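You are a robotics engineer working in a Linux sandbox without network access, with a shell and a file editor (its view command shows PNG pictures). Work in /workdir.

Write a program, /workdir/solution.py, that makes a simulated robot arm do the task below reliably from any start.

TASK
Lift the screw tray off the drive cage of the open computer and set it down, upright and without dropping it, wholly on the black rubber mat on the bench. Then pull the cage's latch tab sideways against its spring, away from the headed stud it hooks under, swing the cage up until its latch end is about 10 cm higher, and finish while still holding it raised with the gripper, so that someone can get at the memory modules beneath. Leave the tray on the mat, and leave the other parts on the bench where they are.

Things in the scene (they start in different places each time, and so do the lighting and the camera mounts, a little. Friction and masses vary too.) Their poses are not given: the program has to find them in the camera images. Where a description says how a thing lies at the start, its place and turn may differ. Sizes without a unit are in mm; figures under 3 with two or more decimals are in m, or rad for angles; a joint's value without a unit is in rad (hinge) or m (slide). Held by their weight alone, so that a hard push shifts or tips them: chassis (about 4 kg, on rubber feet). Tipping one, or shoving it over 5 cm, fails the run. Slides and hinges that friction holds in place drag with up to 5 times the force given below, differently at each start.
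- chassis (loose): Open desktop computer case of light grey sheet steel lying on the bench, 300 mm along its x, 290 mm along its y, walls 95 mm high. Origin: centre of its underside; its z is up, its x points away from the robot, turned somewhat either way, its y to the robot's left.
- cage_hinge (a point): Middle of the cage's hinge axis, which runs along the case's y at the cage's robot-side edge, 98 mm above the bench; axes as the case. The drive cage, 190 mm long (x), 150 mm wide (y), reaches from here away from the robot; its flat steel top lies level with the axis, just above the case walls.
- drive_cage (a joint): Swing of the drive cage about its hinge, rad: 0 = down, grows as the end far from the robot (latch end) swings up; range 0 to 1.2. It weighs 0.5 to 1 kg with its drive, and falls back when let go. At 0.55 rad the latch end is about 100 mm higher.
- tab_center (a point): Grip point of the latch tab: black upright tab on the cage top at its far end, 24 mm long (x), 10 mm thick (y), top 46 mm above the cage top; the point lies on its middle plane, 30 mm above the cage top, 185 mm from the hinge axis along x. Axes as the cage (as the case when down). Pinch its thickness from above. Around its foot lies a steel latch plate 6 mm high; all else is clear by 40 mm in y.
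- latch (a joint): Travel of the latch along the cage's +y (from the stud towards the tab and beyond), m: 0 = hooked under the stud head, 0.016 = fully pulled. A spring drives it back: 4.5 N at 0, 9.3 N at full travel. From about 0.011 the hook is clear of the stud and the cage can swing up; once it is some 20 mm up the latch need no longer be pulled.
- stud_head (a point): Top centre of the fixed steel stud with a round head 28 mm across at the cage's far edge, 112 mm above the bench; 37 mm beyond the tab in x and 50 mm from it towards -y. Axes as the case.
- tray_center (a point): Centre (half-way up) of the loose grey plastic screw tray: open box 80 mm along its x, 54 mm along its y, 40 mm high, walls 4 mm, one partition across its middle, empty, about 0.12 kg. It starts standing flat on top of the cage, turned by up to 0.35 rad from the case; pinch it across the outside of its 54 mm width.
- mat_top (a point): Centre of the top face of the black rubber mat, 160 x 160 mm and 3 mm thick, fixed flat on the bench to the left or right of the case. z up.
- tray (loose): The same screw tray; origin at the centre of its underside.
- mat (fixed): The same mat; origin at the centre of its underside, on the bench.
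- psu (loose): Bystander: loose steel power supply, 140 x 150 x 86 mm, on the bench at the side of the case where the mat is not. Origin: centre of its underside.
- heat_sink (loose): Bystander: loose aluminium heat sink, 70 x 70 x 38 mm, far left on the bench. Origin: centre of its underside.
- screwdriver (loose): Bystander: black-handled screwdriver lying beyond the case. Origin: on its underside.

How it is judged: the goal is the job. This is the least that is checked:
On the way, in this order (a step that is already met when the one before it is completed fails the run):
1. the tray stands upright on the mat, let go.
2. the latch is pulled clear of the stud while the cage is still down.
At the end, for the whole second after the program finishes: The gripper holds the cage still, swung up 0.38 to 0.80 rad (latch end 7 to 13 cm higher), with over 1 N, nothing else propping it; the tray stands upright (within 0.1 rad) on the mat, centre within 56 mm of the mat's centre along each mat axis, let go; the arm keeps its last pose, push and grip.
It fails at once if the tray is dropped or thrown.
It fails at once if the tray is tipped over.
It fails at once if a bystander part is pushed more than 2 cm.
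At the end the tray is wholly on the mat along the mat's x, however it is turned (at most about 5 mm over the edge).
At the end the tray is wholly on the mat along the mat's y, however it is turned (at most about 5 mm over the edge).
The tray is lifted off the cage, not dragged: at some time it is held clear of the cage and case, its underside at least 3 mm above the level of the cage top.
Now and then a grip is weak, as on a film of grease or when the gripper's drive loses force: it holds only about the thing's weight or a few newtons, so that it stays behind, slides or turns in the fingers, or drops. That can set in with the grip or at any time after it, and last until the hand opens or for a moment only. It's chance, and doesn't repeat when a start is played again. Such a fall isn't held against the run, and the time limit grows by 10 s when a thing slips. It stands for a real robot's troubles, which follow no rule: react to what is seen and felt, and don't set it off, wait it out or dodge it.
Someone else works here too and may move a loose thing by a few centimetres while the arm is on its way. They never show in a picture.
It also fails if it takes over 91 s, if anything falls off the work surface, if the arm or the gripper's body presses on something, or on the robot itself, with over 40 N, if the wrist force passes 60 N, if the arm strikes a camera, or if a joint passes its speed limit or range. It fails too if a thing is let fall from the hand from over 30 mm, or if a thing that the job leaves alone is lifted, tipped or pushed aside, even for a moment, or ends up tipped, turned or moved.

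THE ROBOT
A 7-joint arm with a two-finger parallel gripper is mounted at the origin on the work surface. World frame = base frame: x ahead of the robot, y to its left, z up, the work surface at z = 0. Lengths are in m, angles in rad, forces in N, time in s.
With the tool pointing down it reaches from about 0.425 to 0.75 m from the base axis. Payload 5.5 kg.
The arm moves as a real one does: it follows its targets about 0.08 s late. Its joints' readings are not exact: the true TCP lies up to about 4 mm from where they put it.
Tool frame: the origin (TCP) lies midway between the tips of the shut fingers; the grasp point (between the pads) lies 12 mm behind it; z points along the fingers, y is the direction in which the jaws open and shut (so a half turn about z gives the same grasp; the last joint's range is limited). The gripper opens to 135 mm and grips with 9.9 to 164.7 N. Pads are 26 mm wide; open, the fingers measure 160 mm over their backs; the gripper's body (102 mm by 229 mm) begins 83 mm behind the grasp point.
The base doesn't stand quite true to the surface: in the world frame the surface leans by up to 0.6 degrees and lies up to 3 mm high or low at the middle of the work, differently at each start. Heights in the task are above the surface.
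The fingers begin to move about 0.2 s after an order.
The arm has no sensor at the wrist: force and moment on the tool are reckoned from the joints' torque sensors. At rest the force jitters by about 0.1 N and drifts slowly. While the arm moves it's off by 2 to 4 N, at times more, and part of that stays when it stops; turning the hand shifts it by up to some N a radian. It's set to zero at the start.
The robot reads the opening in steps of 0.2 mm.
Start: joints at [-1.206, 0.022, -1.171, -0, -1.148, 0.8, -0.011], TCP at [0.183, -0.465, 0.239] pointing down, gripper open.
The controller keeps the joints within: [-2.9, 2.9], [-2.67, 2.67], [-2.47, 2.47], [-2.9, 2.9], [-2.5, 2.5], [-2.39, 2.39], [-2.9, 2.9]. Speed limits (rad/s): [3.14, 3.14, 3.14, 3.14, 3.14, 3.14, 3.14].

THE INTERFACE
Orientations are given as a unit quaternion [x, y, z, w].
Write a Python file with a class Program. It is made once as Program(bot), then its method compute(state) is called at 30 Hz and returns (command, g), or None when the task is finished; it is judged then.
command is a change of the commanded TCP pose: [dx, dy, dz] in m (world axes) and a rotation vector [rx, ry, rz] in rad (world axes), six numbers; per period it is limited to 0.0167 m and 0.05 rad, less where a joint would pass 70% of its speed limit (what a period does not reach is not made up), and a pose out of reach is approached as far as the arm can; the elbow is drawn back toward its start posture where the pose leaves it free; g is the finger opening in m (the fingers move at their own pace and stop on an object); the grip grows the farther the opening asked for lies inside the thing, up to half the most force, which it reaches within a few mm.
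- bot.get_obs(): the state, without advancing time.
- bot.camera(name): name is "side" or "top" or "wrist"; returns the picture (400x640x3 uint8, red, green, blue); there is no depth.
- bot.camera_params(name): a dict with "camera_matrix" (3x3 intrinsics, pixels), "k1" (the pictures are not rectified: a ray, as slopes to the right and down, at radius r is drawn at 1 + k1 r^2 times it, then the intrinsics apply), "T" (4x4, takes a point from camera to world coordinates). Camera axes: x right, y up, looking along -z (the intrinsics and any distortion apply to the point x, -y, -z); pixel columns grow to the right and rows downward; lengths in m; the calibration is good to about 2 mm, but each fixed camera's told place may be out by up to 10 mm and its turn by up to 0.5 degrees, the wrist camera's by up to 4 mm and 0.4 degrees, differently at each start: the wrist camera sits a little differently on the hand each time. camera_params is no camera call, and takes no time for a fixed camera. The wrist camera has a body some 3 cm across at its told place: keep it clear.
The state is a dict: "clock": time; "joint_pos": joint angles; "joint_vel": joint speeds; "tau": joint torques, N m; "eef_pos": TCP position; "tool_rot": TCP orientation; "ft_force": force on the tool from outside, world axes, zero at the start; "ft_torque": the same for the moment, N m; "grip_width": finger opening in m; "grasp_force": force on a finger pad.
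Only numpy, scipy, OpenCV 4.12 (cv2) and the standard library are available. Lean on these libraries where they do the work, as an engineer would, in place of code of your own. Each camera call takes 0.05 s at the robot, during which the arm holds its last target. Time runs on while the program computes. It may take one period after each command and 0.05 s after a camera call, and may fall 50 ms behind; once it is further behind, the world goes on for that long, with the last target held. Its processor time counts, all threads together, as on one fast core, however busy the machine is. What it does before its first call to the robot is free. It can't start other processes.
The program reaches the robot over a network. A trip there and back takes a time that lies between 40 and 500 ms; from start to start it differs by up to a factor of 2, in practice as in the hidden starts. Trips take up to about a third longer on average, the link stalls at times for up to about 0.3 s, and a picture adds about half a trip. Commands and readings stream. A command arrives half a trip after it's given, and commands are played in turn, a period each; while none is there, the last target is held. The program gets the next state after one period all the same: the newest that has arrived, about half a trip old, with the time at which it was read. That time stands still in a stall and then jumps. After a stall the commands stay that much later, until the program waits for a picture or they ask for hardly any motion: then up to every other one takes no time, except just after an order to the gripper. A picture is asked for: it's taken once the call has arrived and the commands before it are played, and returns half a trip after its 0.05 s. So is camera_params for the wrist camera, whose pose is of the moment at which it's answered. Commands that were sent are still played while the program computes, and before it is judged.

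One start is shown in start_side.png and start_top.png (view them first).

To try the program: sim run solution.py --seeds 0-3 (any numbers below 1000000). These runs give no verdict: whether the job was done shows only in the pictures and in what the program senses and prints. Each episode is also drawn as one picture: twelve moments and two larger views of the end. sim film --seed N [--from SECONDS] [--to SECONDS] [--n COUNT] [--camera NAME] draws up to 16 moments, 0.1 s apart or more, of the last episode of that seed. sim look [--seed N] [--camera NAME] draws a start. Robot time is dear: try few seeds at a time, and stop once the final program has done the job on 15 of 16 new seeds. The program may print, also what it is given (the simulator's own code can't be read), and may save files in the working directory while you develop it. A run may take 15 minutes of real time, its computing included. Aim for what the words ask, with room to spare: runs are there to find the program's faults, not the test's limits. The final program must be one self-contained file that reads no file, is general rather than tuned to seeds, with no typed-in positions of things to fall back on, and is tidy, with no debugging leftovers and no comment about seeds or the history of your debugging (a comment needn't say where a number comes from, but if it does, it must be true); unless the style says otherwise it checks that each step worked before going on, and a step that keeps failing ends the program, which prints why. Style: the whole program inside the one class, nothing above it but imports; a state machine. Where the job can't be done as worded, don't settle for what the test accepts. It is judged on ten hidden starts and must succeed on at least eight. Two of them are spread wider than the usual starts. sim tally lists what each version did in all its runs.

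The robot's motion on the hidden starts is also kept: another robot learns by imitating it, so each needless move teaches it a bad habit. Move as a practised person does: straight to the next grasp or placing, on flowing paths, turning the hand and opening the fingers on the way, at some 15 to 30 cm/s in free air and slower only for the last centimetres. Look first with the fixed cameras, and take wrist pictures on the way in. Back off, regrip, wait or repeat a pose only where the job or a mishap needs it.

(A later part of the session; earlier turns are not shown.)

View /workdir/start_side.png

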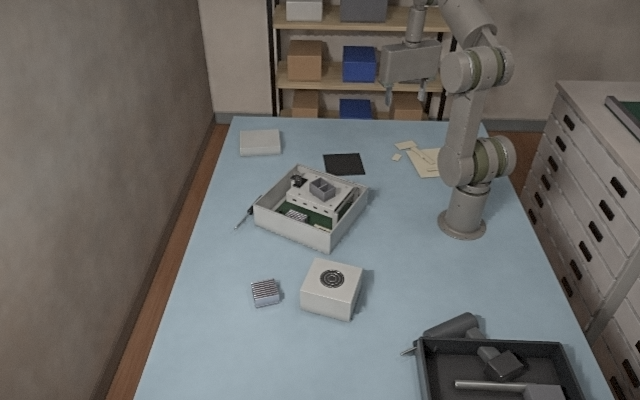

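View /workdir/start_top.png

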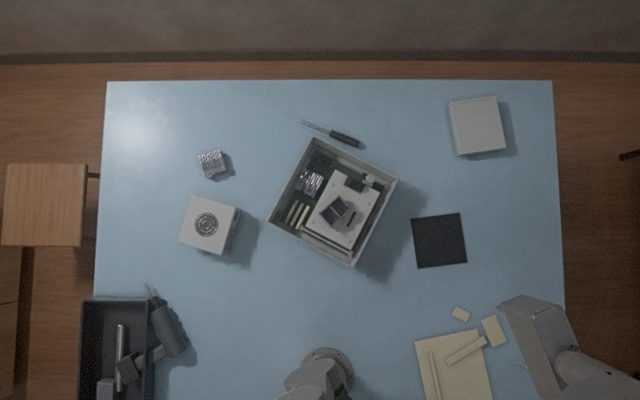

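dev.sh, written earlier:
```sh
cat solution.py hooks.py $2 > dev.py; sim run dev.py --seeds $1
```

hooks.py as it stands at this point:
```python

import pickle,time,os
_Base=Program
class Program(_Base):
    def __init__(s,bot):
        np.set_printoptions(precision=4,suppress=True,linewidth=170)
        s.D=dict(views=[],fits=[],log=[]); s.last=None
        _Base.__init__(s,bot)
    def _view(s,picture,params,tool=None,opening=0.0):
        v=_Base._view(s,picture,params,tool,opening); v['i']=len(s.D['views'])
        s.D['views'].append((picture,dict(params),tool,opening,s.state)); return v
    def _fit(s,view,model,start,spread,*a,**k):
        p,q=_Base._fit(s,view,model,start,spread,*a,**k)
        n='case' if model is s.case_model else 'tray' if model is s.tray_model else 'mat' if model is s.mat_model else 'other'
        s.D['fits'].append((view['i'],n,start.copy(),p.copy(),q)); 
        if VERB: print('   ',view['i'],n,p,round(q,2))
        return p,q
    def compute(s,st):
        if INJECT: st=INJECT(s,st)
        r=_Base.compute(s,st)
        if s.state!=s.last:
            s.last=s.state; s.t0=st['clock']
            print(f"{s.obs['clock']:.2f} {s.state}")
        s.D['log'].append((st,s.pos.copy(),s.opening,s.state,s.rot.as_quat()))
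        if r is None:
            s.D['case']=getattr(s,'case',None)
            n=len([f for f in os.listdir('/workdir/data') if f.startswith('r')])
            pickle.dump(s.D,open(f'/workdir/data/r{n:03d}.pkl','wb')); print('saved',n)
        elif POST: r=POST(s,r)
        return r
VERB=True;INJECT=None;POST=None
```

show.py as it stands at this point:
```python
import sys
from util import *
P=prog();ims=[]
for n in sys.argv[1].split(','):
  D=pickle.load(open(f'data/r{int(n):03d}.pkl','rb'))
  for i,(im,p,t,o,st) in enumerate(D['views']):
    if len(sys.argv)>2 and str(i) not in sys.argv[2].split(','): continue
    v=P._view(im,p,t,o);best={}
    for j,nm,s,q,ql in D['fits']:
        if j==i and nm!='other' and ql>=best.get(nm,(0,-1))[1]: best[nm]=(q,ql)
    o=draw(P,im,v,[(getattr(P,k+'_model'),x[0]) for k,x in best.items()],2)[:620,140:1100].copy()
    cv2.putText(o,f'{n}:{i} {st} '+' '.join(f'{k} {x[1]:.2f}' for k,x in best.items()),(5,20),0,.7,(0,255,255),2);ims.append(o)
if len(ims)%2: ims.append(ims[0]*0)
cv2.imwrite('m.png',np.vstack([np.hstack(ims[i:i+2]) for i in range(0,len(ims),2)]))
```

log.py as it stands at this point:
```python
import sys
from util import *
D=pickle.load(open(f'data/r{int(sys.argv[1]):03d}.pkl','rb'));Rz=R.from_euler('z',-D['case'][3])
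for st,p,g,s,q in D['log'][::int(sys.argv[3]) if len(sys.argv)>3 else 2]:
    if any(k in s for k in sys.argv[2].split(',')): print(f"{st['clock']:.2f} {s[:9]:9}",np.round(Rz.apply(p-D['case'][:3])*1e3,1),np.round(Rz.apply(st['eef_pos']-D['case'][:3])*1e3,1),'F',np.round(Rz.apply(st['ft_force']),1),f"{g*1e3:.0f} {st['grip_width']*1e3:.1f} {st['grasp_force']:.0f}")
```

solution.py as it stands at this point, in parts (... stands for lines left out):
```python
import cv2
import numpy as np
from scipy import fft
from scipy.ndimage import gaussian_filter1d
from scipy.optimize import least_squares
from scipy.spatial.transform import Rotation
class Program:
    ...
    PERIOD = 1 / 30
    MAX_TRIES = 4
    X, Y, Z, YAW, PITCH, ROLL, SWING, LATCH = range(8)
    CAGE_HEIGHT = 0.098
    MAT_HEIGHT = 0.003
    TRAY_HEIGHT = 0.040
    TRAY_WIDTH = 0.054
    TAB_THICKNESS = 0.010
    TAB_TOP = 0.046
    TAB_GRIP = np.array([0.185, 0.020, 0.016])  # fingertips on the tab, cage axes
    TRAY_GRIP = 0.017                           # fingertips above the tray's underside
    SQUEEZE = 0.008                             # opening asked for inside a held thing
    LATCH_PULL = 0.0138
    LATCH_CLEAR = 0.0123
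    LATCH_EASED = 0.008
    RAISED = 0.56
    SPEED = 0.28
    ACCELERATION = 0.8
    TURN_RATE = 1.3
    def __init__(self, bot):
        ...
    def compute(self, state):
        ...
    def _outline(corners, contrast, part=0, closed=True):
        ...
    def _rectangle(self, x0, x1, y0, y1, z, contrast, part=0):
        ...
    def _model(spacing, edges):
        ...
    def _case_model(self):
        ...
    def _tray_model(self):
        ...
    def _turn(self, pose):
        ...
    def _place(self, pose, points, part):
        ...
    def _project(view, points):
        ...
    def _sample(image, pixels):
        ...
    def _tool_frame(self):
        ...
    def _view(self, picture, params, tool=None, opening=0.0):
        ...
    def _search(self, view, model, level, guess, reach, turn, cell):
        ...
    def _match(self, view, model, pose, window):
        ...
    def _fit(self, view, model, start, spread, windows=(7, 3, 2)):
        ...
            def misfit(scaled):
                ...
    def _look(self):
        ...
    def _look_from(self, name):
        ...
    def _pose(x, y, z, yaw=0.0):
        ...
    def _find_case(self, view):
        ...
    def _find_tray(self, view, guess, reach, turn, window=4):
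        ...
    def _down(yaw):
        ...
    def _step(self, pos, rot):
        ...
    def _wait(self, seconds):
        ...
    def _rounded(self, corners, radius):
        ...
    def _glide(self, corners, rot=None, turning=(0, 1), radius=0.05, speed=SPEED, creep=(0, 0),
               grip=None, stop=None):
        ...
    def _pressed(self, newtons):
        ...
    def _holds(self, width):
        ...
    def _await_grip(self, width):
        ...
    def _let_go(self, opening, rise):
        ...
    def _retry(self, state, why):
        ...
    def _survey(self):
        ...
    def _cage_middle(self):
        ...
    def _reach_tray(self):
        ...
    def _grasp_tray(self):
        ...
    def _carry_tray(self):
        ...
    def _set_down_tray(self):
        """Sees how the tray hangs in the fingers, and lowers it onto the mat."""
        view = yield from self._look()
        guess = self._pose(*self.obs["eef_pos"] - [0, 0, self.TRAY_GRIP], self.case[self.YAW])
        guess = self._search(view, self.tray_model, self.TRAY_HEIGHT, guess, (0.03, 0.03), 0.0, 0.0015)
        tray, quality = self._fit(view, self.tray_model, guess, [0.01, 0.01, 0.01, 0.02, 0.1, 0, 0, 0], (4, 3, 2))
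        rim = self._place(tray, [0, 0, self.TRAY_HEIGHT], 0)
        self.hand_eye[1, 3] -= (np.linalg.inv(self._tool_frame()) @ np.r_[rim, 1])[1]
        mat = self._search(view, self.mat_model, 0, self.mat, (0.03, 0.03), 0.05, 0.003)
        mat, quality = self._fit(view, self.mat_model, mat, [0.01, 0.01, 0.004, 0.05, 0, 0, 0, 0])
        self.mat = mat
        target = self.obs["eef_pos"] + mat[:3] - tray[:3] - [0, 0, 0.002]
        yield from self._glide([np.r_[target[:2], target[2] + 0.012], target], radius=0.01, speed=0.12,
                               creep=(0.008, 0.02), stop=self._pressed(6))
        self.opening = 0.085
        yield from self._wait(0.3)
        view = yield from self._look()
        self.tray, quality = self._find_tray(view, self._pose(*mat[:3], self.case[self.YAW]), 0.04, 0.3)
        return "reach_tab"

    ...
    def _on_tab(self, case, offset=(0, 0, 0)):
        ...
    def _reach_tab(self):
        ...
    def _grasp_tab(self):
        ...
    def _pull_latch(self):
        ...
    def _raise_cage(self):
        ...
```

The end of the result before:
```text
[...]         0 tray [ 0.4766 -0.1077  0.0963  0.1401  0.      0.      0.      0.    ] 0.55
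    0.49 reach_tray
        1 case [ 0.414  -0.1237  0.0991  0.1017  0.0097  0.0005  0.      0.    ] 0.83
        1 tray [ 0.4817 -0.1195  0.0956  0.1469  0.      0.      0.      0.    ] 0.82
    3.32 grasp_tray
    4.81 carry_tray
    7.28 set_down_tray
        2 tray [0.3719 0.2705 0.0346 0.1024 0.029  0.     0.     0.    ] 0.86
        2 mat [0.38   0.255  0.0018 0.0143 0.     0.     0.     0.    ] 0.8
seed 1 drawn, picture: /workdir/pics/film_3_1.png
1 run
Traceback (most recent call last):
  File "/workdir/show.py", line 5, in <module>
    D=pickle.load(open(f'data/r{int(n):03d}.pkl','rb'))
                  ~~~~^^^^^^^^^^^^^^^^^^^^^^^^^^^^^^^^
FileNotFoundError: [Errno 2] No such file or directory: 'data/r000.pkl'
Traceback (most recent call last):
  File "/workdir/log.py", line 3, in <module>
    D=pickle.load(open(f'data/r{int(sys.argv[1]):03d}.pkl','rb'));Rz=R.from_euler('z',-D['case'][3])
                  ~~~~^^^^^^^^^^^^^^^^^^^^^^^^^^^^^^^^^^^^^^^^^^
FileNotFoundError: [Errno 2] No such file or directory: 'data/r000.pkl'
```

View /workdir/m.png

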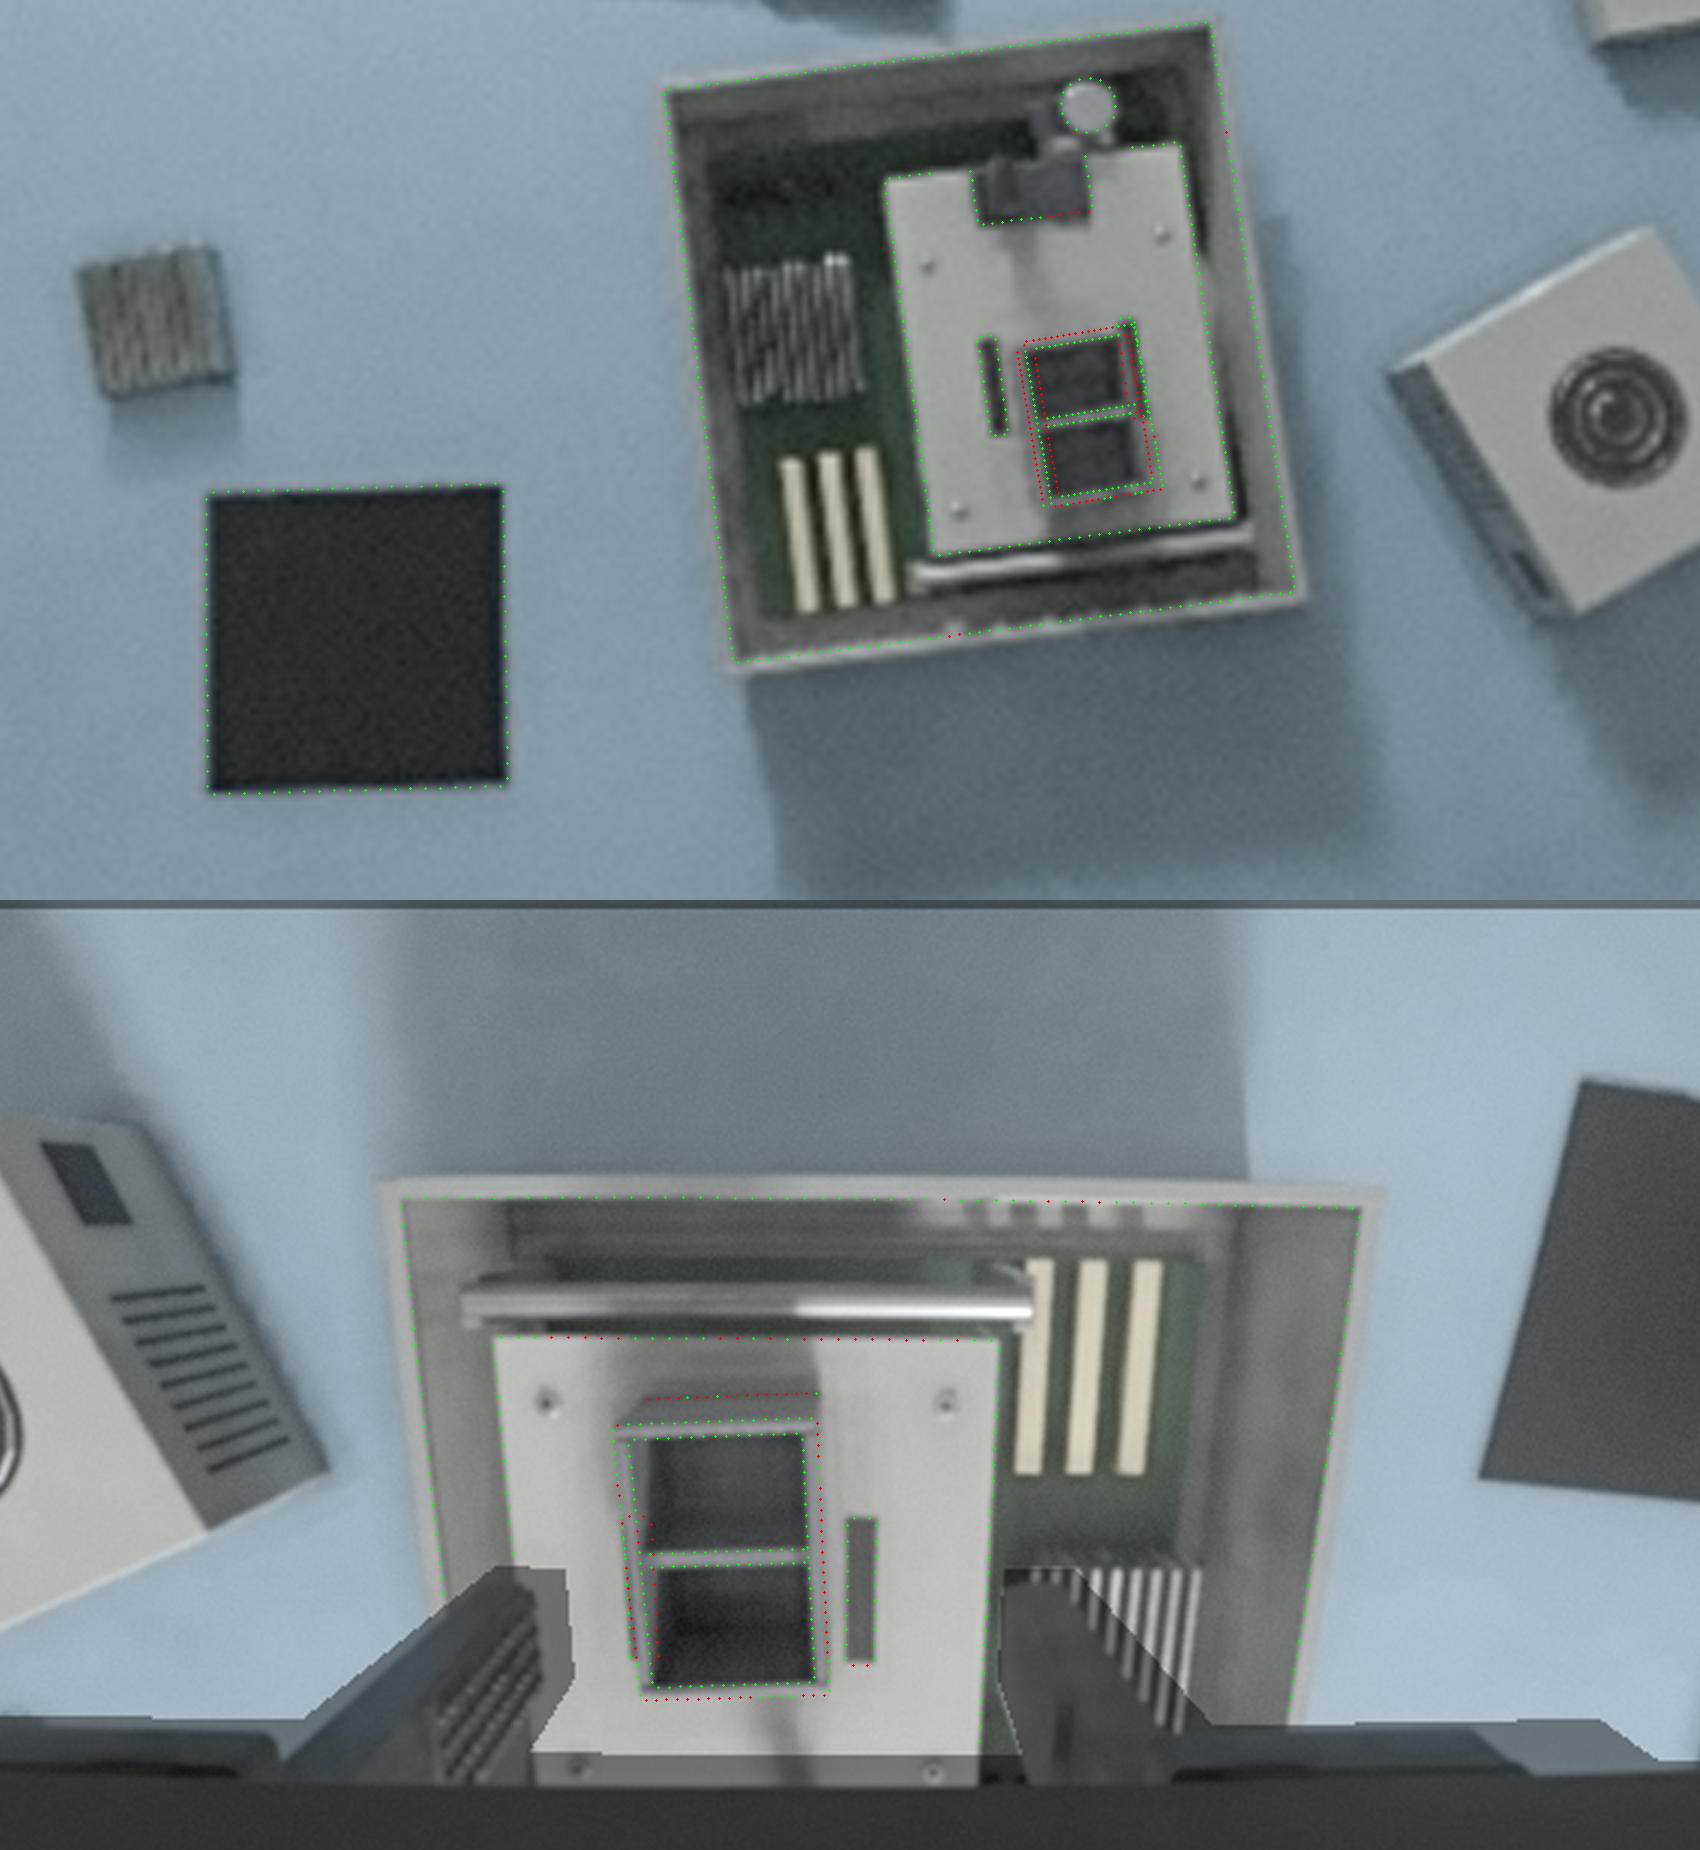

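```bash
cd /workdir; cat > hooks.py <<'E'

import pickle,time,os
_Base=Program
class Program(_Base):
    def __init__(s,bot):
        np.set_printoptions(precision=4,suppress=True,linewidth=170)
        s.last=None; s.nv=0
        n=len([f for f in os.listdir('/workdir/data') if f.startswith('r')]); print('record',n)
        s.f=open(f'/workdir/data/r{n:03d}.pkl','wb',buffering=0)
        _Base.__init__(s,bot)
    def rec(s,k,x): s.f.write(pickle.dumps((k,x)))
    def _view(s,picture,params,tool=None,opening=0.0):
        v=_Base._view(s,picture,params,tool,opening); v['i']=s.nv; s.nv+=1
        s.rec('views',(picture,dict(params),tool,opening,s.state)); return v
    def _fit(s,view,model,start,spread,*a,**k):
        p,q=_Base._fit(s,view,model,start,spread,*a,**k)
        n='case' if model is s.case_model else 'tray' if model is s.tray_model else 'mat' if model is s.mat_model else 'other'
        s.rec('fits',(view['i'],n,start.copy(),p.copy(),q))
        if VERB: print('   ',view['i'],n,p,round(q,2))
        return p,q
    def compute(s,st):
        r=_Base.compute(s,st)
        if s.state!=s.last:
            s.last=s.state; s.n=0; s.seen=getattr(s,'seen',[])+[s.state]
            if VERB or r is None: print(f"{s.obs['clock']:.2f} {s.state}")
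            if hasattr(s,'case'):
                c=s.case.copy(); s.rec('cases',c)
        s.n+=1
        if r is not None and POST: r=POST(s,r)
        s.rec('log',(st,s.pos.copy(),s.opening,s.state,s.rot.as_quat()))
        return r
VERB=True;POST=None
E
cat >> util.py <<'E'
def load(n):
    D=dict(views=[],fits=[],log=[],cases=[]);f=open(f'data/r{int(n):03d}.pkl','rb')
    while True:
        try:k,x=pickle.load(f)
        except Exception:break
        D[k].append(x)
    D['case']=D['cases'][-1] if D['cases'] else np.zeros(8);return D
E
sed -i "s/D=pickle.load(open(f'data\/r{int(n):03d}.pkl','rb'))/D=load(n)/" show.py
sed -i "s/D=pickle.load(open(f'data\/r{int(sys.argv\[1\]):03d}.pkl','rb'))/D=load(sys.argv[1])/" log.py
sed -i 's/creep=(0.008, 0.02), stop=self._pressed(6))/creep=(0.009, 0.003), stop=self._pressed(5))/; s/        self.opening = 0.085/        yield from self._wait(0.6)\n        self.opening = 0.085/' solution.py
sh dev.sh 1; python3 show.py 0; python3 log.py 0 grasp,set,pull,raise
```

View /workdir/m.png

```text
seed 1: ran (21.39 s, 0.16 s of it while the program computed)
  peaks (forces smoothed over 0.04 s; joint_speed as a share of its limit): {'wrist_N': 24.45, 'joint_speed': 0.25}
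  printed:
    record 0
        0 case [ 0.4089 -0.1069  0.098   0.1053  0.      0.      0.      0.    ] 0.96
        0 mat [0.3735 0.2735 0.003  0.0113 0.     0.     0.     0.    ] 1.0
        0 tray [ 0.4766 -0.1077  0.0963  0.1401  0.      0.      0.      0.    ] 0.55
    0.49 reach_tray
        1 case [ 0.414  -0.1237  0.0991  0.1017  0.0097  0.0005  0.      0.    ] 0.83
        1 tray [ 0.4817 -0.1195  0.0956  0.1469  0.      0.      0.      0.    ] 0.82
    3.32 grasp_tray
    4.74 carry_tray
    7.25 set_down_tray
        2 tray [ 0.3736  0.2705  0.0331  0.0988 -0.0127  0.      0.      0.    ] 0.85
        2 mat [0.3801 0.255  0.0018 0.0143 0.     0.     0.     0.    ] 0.8
        3 tray [0.3406 0.2543 0.0042 0.0983 0.     0.     0.     0.    ] 0.48
    11.07 reach_tab
        4 case [ 0.4133 -0.1223  0.101   0.105   0.0119 -0.0027  0.      0.    ] 0.92
    14.03 grasp_tab
    15.45 pull_latch
        5 case [ 0.4136 -0.122   0.1011  0.104   0.0116 -0.0009  0.      0.0129] 0.94
    16.55 raise_cage
        6 case [ 0.412  -0.1214  0.1005  0.1013  0.0092 -0.0025  0.5454  0.0061] 0.59
    19.86 done
seed 1 drawn, picture: /workdir/pics/film_4_1.png
1 run
2.88 grasp_tra [64.5  7.9 75.3] [50.1 -0.5 94.4] F [ 2.3  5.9 -0.5] 95 95.0 0
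3.39 grasp_tra [64.7  7.5 74.5] [64.5  7.2 76.7] F [1.6 5.5 1. ] 95 95.0 0
3.46 grasp_tra [65.1  6.  71.3] [64.5  7.2 76.4] F [1.6 5.5 1.4] 95 95.0 0
3.52 grasp_tra [66.   3.  65.1] [64.5  7.3 76.2] F [2.4 6.  0.9] 95 95.0 0
3.58 grasp_tra [67.2 -0.8 56.4] [64.5  7.3 76.1] F [2.5 6.3 0.7] 95 95.0 0
3.65 grasp_tra [68.  -3.3 47. ] [64.5  7.2 75.9] F [2.3 6.  0.7] 95 95.0 0
3.72 grasp_tra [68.3 -4.3 38.8] [64.7  7.2 75.2] F [2.  6.3 0.5] 95 95.0 0
3.76 grasp_tra [68.3 -4.5 32.8] [65.1  7.  73.9] F [ 1.8  7.4 -0.5] 95 95.0 0
3.85 grasp_tra [68.3 -4.5 27.5] [66.6  5.4 67.7] F [ 2.2  5.8 -0.8] 95 95.0 0
3.92 grasp_tra [68.3 -4.5 22.1] [67.3  3.  62.4] F [2.  5.9 2.7] 95 95.0 0
3.99 grasp_tra [68.3 -4.5 16.9] [68.3 -0.7 52.9] F [0.7 4.3 0.5] 95 95.0 0
4.06 grasp_tra [68.3 -4.5 13. ] [68.7 -3.  43.7] F [ 2.1  4.7 -1.3] 46 95.0 0
4.12 grasp_tra [68.3 -4.5 11.7] [68.5 -4.  36.3] F [ 2.5  3.9 -0.7] 46 95.0 0
4.17 grasp_tra [68.3 -4.5 11.6] [68.3 -4.3 31.9] F [2.2 5.2 0.6] 46 95.0 0
4.26 grasp_tra [68.3 -4.5 11.6] [68.3 -4.6 25.4] F [2.  4.4 1.1] 46 95.0 0
4.32 grasp_tra [68.3 -4.5 11.6] [68.4 -4.8 20.9] F [1.8 5.6 0.6] 46 95.0 0
4.38 grasp_tra [68.3 -4.5 11.6] [68.4 -4.9 16.6] F [ 0.5  5.6 -1.1] 46 95.0 0
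4.43 grasp_tra [68.3 -4.5 11.6] [68.3 -4.9 13.5] F [ 0.9  4.2 -1.8] 46 95.0 0
4.51 grasp_tra [68.3 -4.5 11.6] [68.2 -4.9 12.1] F [ 1.5  3.2 -1. ] 46 94.3 0
4.58 grasp_tra [68.3 -4.5 11.6] [68.3 -5.  12. ] F [ 1.5  3.6 -0.5] 46 84.1 0
4.65 grasp_tra [68.3 -4.5 11.6] [68.3 -5.  12. ] F [ 1.2  3.4 -0.4] 46 71.4 0
4.72 grasp_tra [68.3 -4.5 11.6] [68.4 -5.  12. ] F [ 0.9  3.8 -0.8] 46 56.6 0
7.25 set_down_ [  1.9 397.8 -51. ] [  1.9 395.1 -15.9] F [ 0.5  5.1 -2.7] 46 53.6 82
7.28 set_down_ [  2.  397.8 -51. ] [  1.9 395.1 -22.7] F [ 1.1  4.6 -1.8] 46 53.6 82
7.78 set_down_ [  2.1 397.2 -51.7] [  1.9 397.6 -49.8] F [2.7 4.6 0.5] 46 53.6 82
7.86 set_down_ [  2.8 395.  -54.4] [  1.8 397.7 -50. ] F [2.7 4.4 0.3] 46 53.6 82
7.89 set_down_ [  4.  390.8 -59.4] [  1.8 397.7 -50.1] F [2.9 4.2 0.2] 46 53.6 82
7.96 set_down_ [  5.5 386.1 -65.4] [  1.8 397.8 -50.2] F [2.9 3.9 0.4] 46 53.6 82
8.04 set_down_ [  6.3 383.2 -70.9] [  1.7 397.8 -50.4] F [2.9 3.8 1. ] 46 53.6 82
8.10 set_down_ [  6.6 382.2 -73.9] [  1.7 397.7 -51.1] F [3.  4.1 1.5] 46 53.6 82
8.17 set_down_ [  6.7 382.  -74.7] [  1.7 397.  -53.3] F [3.2 5.9 1.4] 46 53.6 82
8.24 set_down_ [  6.7 382.  -74.9] [  2.8 393.4 -58.1] F [ 1.   7.1 -0.4] 46 53.6 82
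8.32 set_down_ [  6.7 382.  -75.1] [  4.3 388.4 -64.3] F [ 2.8  3.3 -0.7] 46 53.6 82
8.38 set_down_ [  6.7 381.9 -75.3] [  5.2 384.9 -69.9] F [ 2.   4.9 -0.9] 46 53.6 82
8.45 set_down_ [  6.7 381.9 -75.5] [  5.6 383.1 -73.3] F [ 1.8  5.3 -2.9] 46 53.6 82
8.52 set_down_ [  6.7 381.8 -75.7] [  5.9 382.5 -74.4] F [ 1.3  5.4 -0.7] 46 53.6 82
8.57 set_down_ [  6.7 381.8 -75.9] [  6.2 382.3 -74.5] F [ 1.3  5.2 -0.6] 46 53.6 82
8.65 set_down_ [  6.8 381.8 -76.1] [  6.4 382.2 -74.6] F [ 1.   5.5 -0.4] 46 53.6 82
8.72 set_down_ [  6.8 381.8 -76.2] [  6.5 382.1 -74.7] F [ 0.9  5.5 -0.3] 46 53.6 82
8.79 set_down_ [  6.8 381.7 -76.4] [  6.6 382.  -74.8] F [ 1.   6.  -0.3] 46 53.6 82
8.82 set_down_ [  6.8 381.7 -76.6] [  6.6 382.  -74.9] F [ 0.7  5.6 -0.1] 46 53.6 82
8.90 set_down_ [  6.8 381.7 -76.8] [  6.6 381.9 -75.1] F [0.7 5.6 0.3] 46 53.6 82
8.97 set_down_ [  6.8 381.6 -77. ] [  6.6 381.9 -75.3] F [ 0.6  5.7 -0.3] 46 53.6 82
9.06 set_down_ [  6.8 381.6 -77.2] [  6.7 381.8 -75.6] F [ 1.1  5.6 -0.3] 46 53.6 82
9.12 set_down_ [  6.8 381.6 -77.4] [  6.7 381.8 -75.8] F [ 0.9  4.8 -0.1] 46 53.6 82
9.19 set_down_ [  6.8 381.6 -77.6] [  6.7 381.7 -76. ] F [1.2 4.8 0.4] 46 53.6 82
9.26 set_down_ [  6.8 381.6 -77.8] [  6.7 381.7 -76.2] F [1.1 5.1 0.3] 46 53.6 82
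9.32 set_down_ [  6.8 381.5 -78. ] [  6.8 381.7 -76.4] F [1.  5.6 0.3] 46 53.6 82
9.39 set_down_ [  6.8 381.5 -78.2] [  6.8 381.7 -76.5] F [1.  5.3 0.1] 46 53.6 82
9.45 set_down_ [  6.8 381.5 -78.4] [  6.8 381.7 -76.7] F [1.2 5.  0.1] 46 53.6 82
9.50 set_down_ [  6.8 381.5 -78.6] [  6.8 381.7 -76.8] F [1.3 4.9 0.6] 46 53.6 82
9.57 set_down_ [  6.9 381.5 -78.8] [  6.8 381.7 -76.8] F [1.2 5.1 2.3] 46 53.6 82
9.65 set_down_ [  6.9 381.5 -78.9] [  6.9 381.7 -77. ] F [1.6 4.7 9.6] 46 53.6 82
9.72 set_down_ [  6.9 381.5 -78.9] [  7.  381.7 -77.2] F [ 0.6  4.5 13.5] 46 53.6 82
9.79 set_down_ [  6.9 381.5 -78.9] [  7.  381.7 -77.2] F [-0.5  4.3 14.6] 46 53.6 82
9.85 set_down_ [  6.9 381.5 -78.9] [  7.  381.7 -77.2] F [-1.   4.2 15.1] 46 53.6 82
9.91 set_down_ [  6.9 381.5 -78.9] [  7.1 381.7 -77.2] F [-1.5  4.  15.5] 46 53.6 82
9.93 set_down_ [  6.9 381.5 -78.9] [  7.1 381.7 -77.2] F [-1.6  4.  15.7] 46 53.6 82
9.99 set_down_ [  6.9 381.5 -78.9] [  7.1 381.7 -77.4] F [-1.4  3.2 20.3] 46 53.6 82
10.11 set_down_ [  6.9 381.5 -78.9] [  7.1 381.7 -77.4] F [-1.6  3.1 21.8] 46 53.6 82
10.19 set_down_ [  6.9 381.5 -78.9] [  7.2 381.7 -77.4] F [-1.5  3.  22.3] 46 53.6 82
10.26 set_down_ [  6.9 381.5 -78.9] [  7.2 381.7 -77.4] F [-1.8  2.7 22.7] 46 53.6 82
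10.32 set_down_ [  6.9 381.5 -78.9] [  7.2 381.7 -77.4] F [-2.   2.5 23.3] 85 53.6 82
10.38 set_down_ [  6.9 381.5 -78.9] [  7.2 381.7 -77.4] F [-2.   2.4 23.6] 85 53.6 82
10.45 set_down_ [  6.9 381.5 -78.9] [  7.2 381.7 -77.4] F [-2.1  2.3 24.2] 85 53.6 82
10.51 set_down_ [  6.9 381.5 -78.9] [  7.2 381.7 -77.5] F [-2.2  2.3 24.6] 85 53.6 82
10.57 set_down_ [  6.9 381.5 -78.9] [  7.2 381.7 -77.5] F [-2.4  2.2 24.8] 85 53.6 82
14.07 grasp_tab [186.4  17.8  72.1] [186.2  17.8  73.1] F [ 2.2  6.4 -1.5] 50 50.0 0
14.13 grasp_tab [186.3  18.2  70.1] [186.3  17.7  73. ] F [ 2.3  6.5 -1.5] 50 50.0 0
14.17 grasp_tab [186.1  19.3  65. ] [186.3  17.7  73. ] F [ 2.4  6.5 -1.3] 50 50.0 0
14.27 grasp_tab [185.8  20.7  56.6] [186.4  17.7  72.9] F [ 2.5  6.5 -1.3] 50 50.0 0
14.34 grasp_tab [185.6  21.5  48. ] [186.4  17.7  72.9] F [ 2.1  6.4 -1.3] 50 50.0 0
14.40 grasp_tab [185.5  21.6  41.7] [186.4  17.7  72.9] F [ 2.1  6.4 -1.3] 50 50.0 0
14.47 grasp_tab [185.4  21.6  36.3] [186.3  17.7  72.8] F [3.8 6.4 1.1] 50 50.0 0
14.52 grasp_tab [185.4  21.6  31. ] [184.9  17.7  70.4] F [ 1.6  6.1 -1.1] 50 50.0 0
14.62 grasp_tab [185.3  21.6  25.6] [184.8  17.2  63.9] F [2.4 4.7 1.7] 50 50.0 0
14.68 grasp_tab [185.3  21.6  20.3] [184.6  17.8  55.8] F [2.8 5.  0.8] 50 50.0 0
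14.73 grasp_tab [185.2  21.5  15.9] [184.5  18.8  47.8] F [2.7 3.8 0.9] 2 50.0 0
14.78 grasp_tab [185.2  21.5  14. ] [184.3  19.4  42.3] F [ 2.1  4.3 -0.3] 2 50.0 0
14.88 grasp_tab [185.2  21.5  13.7] [184.4  20.1  34.3] F [2.1 6.  0.1] 2 50.0 0
14.91 grasp_tab [185.2  21.5  13.7] [184.5  20.2  31.7] F [0.5 6.4 0.9] 2 50.0 0
14.97 grasp_tab [185.2  21.5  13.7] [184.7  20.5  26.5] F [2.7 4.1 0.6] 2 50.0 0
15.07 grasp_tab [185.2  21.5  13.7] [184.8  20.8  19.7] F [ 2.1  3.8 -0. ] 2 50.0 0
15.13 grasp_tab [185.2  21.5  13.7] [184.9  21.   15.9] F [1.4 2.9 1.5] 2 50.0 0
15.22 grasp_tab [185.2  21.5  13.7] [184.9  21.1  14. ] F [2.  3.7 0.1] 2 48.6 0
15.27 grasp_tab [185.2  21.5  13.7] [185.   21.1  13.9] F [ 1.9  4.2 -0.1] 2 41.9 0
15.35 grasp_tab [185.2  21.5  13.7] [185.1  21.1  13.9] F [2.  3.9 0.1] 2 26.5 0
15.42 grasp_tab [185.2  21.5  13.7] [185.2  21.1  13.9] F [2.  3.9 0.3] 2 13.3 1
15.48 pull_latc [185.2  21.7  13.7] [185.3  20.6  13.9] F [ 1.5 -1.5  0.3] 2 9.7 82
15.50 pull_latc [185.2  23.   13.7] [185.3  20.6  13.9] F [ 1.7 -1.3  0.2] 2 9.7 82
15.55 pull_latc [185.2  24.9  13.7] [185.3  20.5  13.9] F [ 1.1 -0.7 -0.2] 2 9.7 82
15.67 pull_latc [185.2  26.9  13.7] [185.3  20.5  13.9] F [ 0.9 -1.  -0.2] 2 9.7 82
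15.73 pull_latc [185.2  28.9  13.7] [185.3  20.5  13.9] F [ 0.9 -0.9 -0.2] 2 9.7 82
15.82 pull_latc [185.2  30.9  13.7] [185.3  20.5  13.9] F [ 0.7 -1.2 -0.3] 2 9.7 82
15.85 pull_latc [185.2  32.8  13.7] [185.3  20.8  13.9] F [-1.  -1.2  0.3] 2 9.7 82
15.92 pull_latc [185.2  33.7  13.7] [185.4  21.8  13.9] F [-6.7 -1.   1.5] 2 9.7 82
16.01 pull_latc [185.2  33.8  13.7] [185.4  24.3  13.9] F [-4.5 -3.   0.6] 2 9.7 82
16.07 pull_latc [185.2  33.8  13.7] [185.4  25.9  13.9] F [-6.  -3.4  1.8] 2 9.7 82
16.58 raise_cag [185.2  33.8  13.7] [185.4  31.6  13.9] F [-5.3 -4.5  1.1] 2 9.7 82
16.64 raise_cag [185.1  33.8  14.1] [185.4  31.6  13.9] F [-5.2 -4.4  1.1] 2 9.7 82
16.72 raise_cag [185.1  33.8  14.9] [185.4  31.6  13.9] F [-5.3 -4.4  1.2] 2 9.7 82
16.77 raise_cag [185.   33.9  16.4] [185.4  31.6  13.9] F [-5.4 -4.5  1.2] 2 9.7 82
16.83 raise_cag [184.7  33.9  18.6] [185.4  31.6  13.9] F [-5.4 -4.5  1.1] 2 9.7 82
16.86 raise_cag [184.4  33.9  21.6] [185.4  31.6  13.9] F [-5.4 -4.4  1.1] 2 9.7 82
16.92 raise_cag [183.9  33.9  25.4] [185.4  31.6  13.9] F [-4.7 -4.6  0.6] 2 9.7 82
17.02 raise_cag [183.2  33.9  30. ] [185.4  31.6  14. ] F [-3.9 -5.  -5.3] 2 9.7 82
17.12 raise_cag [182.3  33.9  35.3] [185.2  31.6  15.4] F [-2.6 -3.7 -5.8] 2 9.7 82
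17.18 raise_cag [181.   33.9  41.2] [185.   31.6  17.4] F [-1.8 -0.7 -6.1] 2 9.7 82
17.24 raise_cag [179.5  33.1  47.5] [184.7  30.8  19.9] F [-1.6 -2.5 -6.6] 2 9.7 82
17.31 raise_cag [177.6  32.3  54.2] [184.3  30.7  23.4] F [-0.8 -3.8 -7.8] 2 9.7 82
17.37 raise_cag [175.4  31.4  60.9] [183.8  31.   26.7] F [ 0.9 -2.9 -8.3] 2 9.7 82
17.42 raise_cag [172.9  30.5  67.7] [183.2  31.   30.2] F [-0.6 -3.  -7.2] 2 9.7 82
17.51 raise_cag [170.1  29.6  74.3] [181.7  31.   37.7] F [-1.  -4.2 -8.1] 2 9.7 82
17.52 raise_cag [167.3  28.8  80.6] [181.5  31.   38.5] F [-0.9 -3.9 -7.4] 2 9.7 82
17.62 raise_cag [164.3  28.2  86.4] [179.1  30.   47.9] F [-1.6 -1.7 -7.9] 2 9.7 82
17.68 raise_cag [161.4  28.3  91.7] [177.1  29.2  54.6] F [-0.8 -2.6 -9.2] 2 9.7 82
17.77 raise_cag [158.7  28.3  96.3] [173.9  28.   63.9] F [-1.  -0.3 -6.5] 2 9.7 82
17.84 raise_cag [156.3  28.3 100.2] [171.2  27.1  70.6] F [ 0.6 -1.2 -6.5] 2 9.7 82
17.90 raise_cag [154.1  28.3 103.5] [168.7  26.4  76.2] F [-0.9 -2.2 -7. ] 2 9.7 82
17.98 raise_cag [152.4  28.3 106. ] [165.4  25.6  83. ] F [-2.  -1.3 -7.9] 2 9.7 82
18.04 raise_cag [151.1  28.3 107.8] [162.4  25.5  88.5] F [-0.6 -1.1 -7.9] 2 9.7 82
18.07 raise_cag [150.3  28.3 109. ] [161.   25.5  91.1] F [-1.9 -0.8 -6.7] 2 9.7 82
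18.18 raise_cag [149.8  28.3 109.7] [156.7  25.7  98.2] F [-0.1 -2.3 -7.2] 2 9.7 82
18.25 raise_cag [149.6  28.3 109.9] [154.4  25.8 101.6] F [ 0.3 -1.8 -7.2] 2 9.7 82
18.31 raise_cag [149.6  28.3 110. ] [152.8  25.9 104. ] F [-0.9 -3.1 -7.5] 2 9.7 82
18.38 raise_cag [149.6  28.3 110. ] [151.3  26.  106.2] F [-1.6 -1.2 -6.7] 2 9.7 82
18.89 raise_cag [149.6  28.3 110. ] [149.1  26.  109.2] F [ 0.2 -2.  -7.4] 2 9.7 82
18.95 raise_cag [149.6  28.3 110. ] [149.1  26.  109.2] F [ 0.2 -2.  -7.4] 2 9.7 82
19.01 raise_cag [149.6  28.3 110. ] [149.1  26.  109.2] F [ 0.2 -2.1 -7.3] 2 9.7 82
19.06 raise_cag [149.6  28.3 110. ] [149.1  26.  109.2] F [ 0.2 -2.  -7.4] 2 9.7 82
19.12 raise_cag [149.6  28.3 110. ] [149.1  26.  109.2] F [ 0.1 -2.1 -7.4] 2 9.7 82
19.21 raise_cag [149.6  28.3 110. ] [149.1  26.  109.2] F [ 0.2 -2.  -7.4] 2 9.7 82
19.28 raise_cag [149.6  28.3 110. ] [149.1  26.  109.2] F [ 0.2 -2.  -7.4] 2 9.7 82
19.35 raise_cag [149.6  28.3 110. ] [149.1  26.  109.2] F [ 0.2 -2.  -7.3] 2 9.7 82
19.41 raise_cag [149.6  28.3 110. ] [149.1  26.  109.2] F [ 0.3 -2.  -7.3] 2 9.7 82
19.48 raise_cag [149.6  28.3 110. ] [149.   26.  109.2] F [ 2.3 -2.1 -6.3] 2 9.7 82
19.56 raise_cag [149.6  28.3 110. ] [149.   26.1 109.3] F [ 2.  -2.4 -6.1] 2 9.7 82
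19.62 raise_cag [149.6  28.3 110. ] [148.9  26.1 109.3] F [ 2.2 -2.4 -5.9] 2 9.7 82
19.66 raise_cag [149.6  28.3 110. ] [148.9  26.1 109.3] F [ 2.1 -2.3 -5.7] 2 9.7 82
19.73 raise_cag [149.6  28.3 110. ] [148.9  26.1 109.3] F [ 2.1 -2.3 -5.9] 2 9.7 82
19.81 raise_cag [149.6  28.3 110. ] [148.9  26.1 109.3] F [ 2.5 -2.6 -5.6] 2 9.7 82
```

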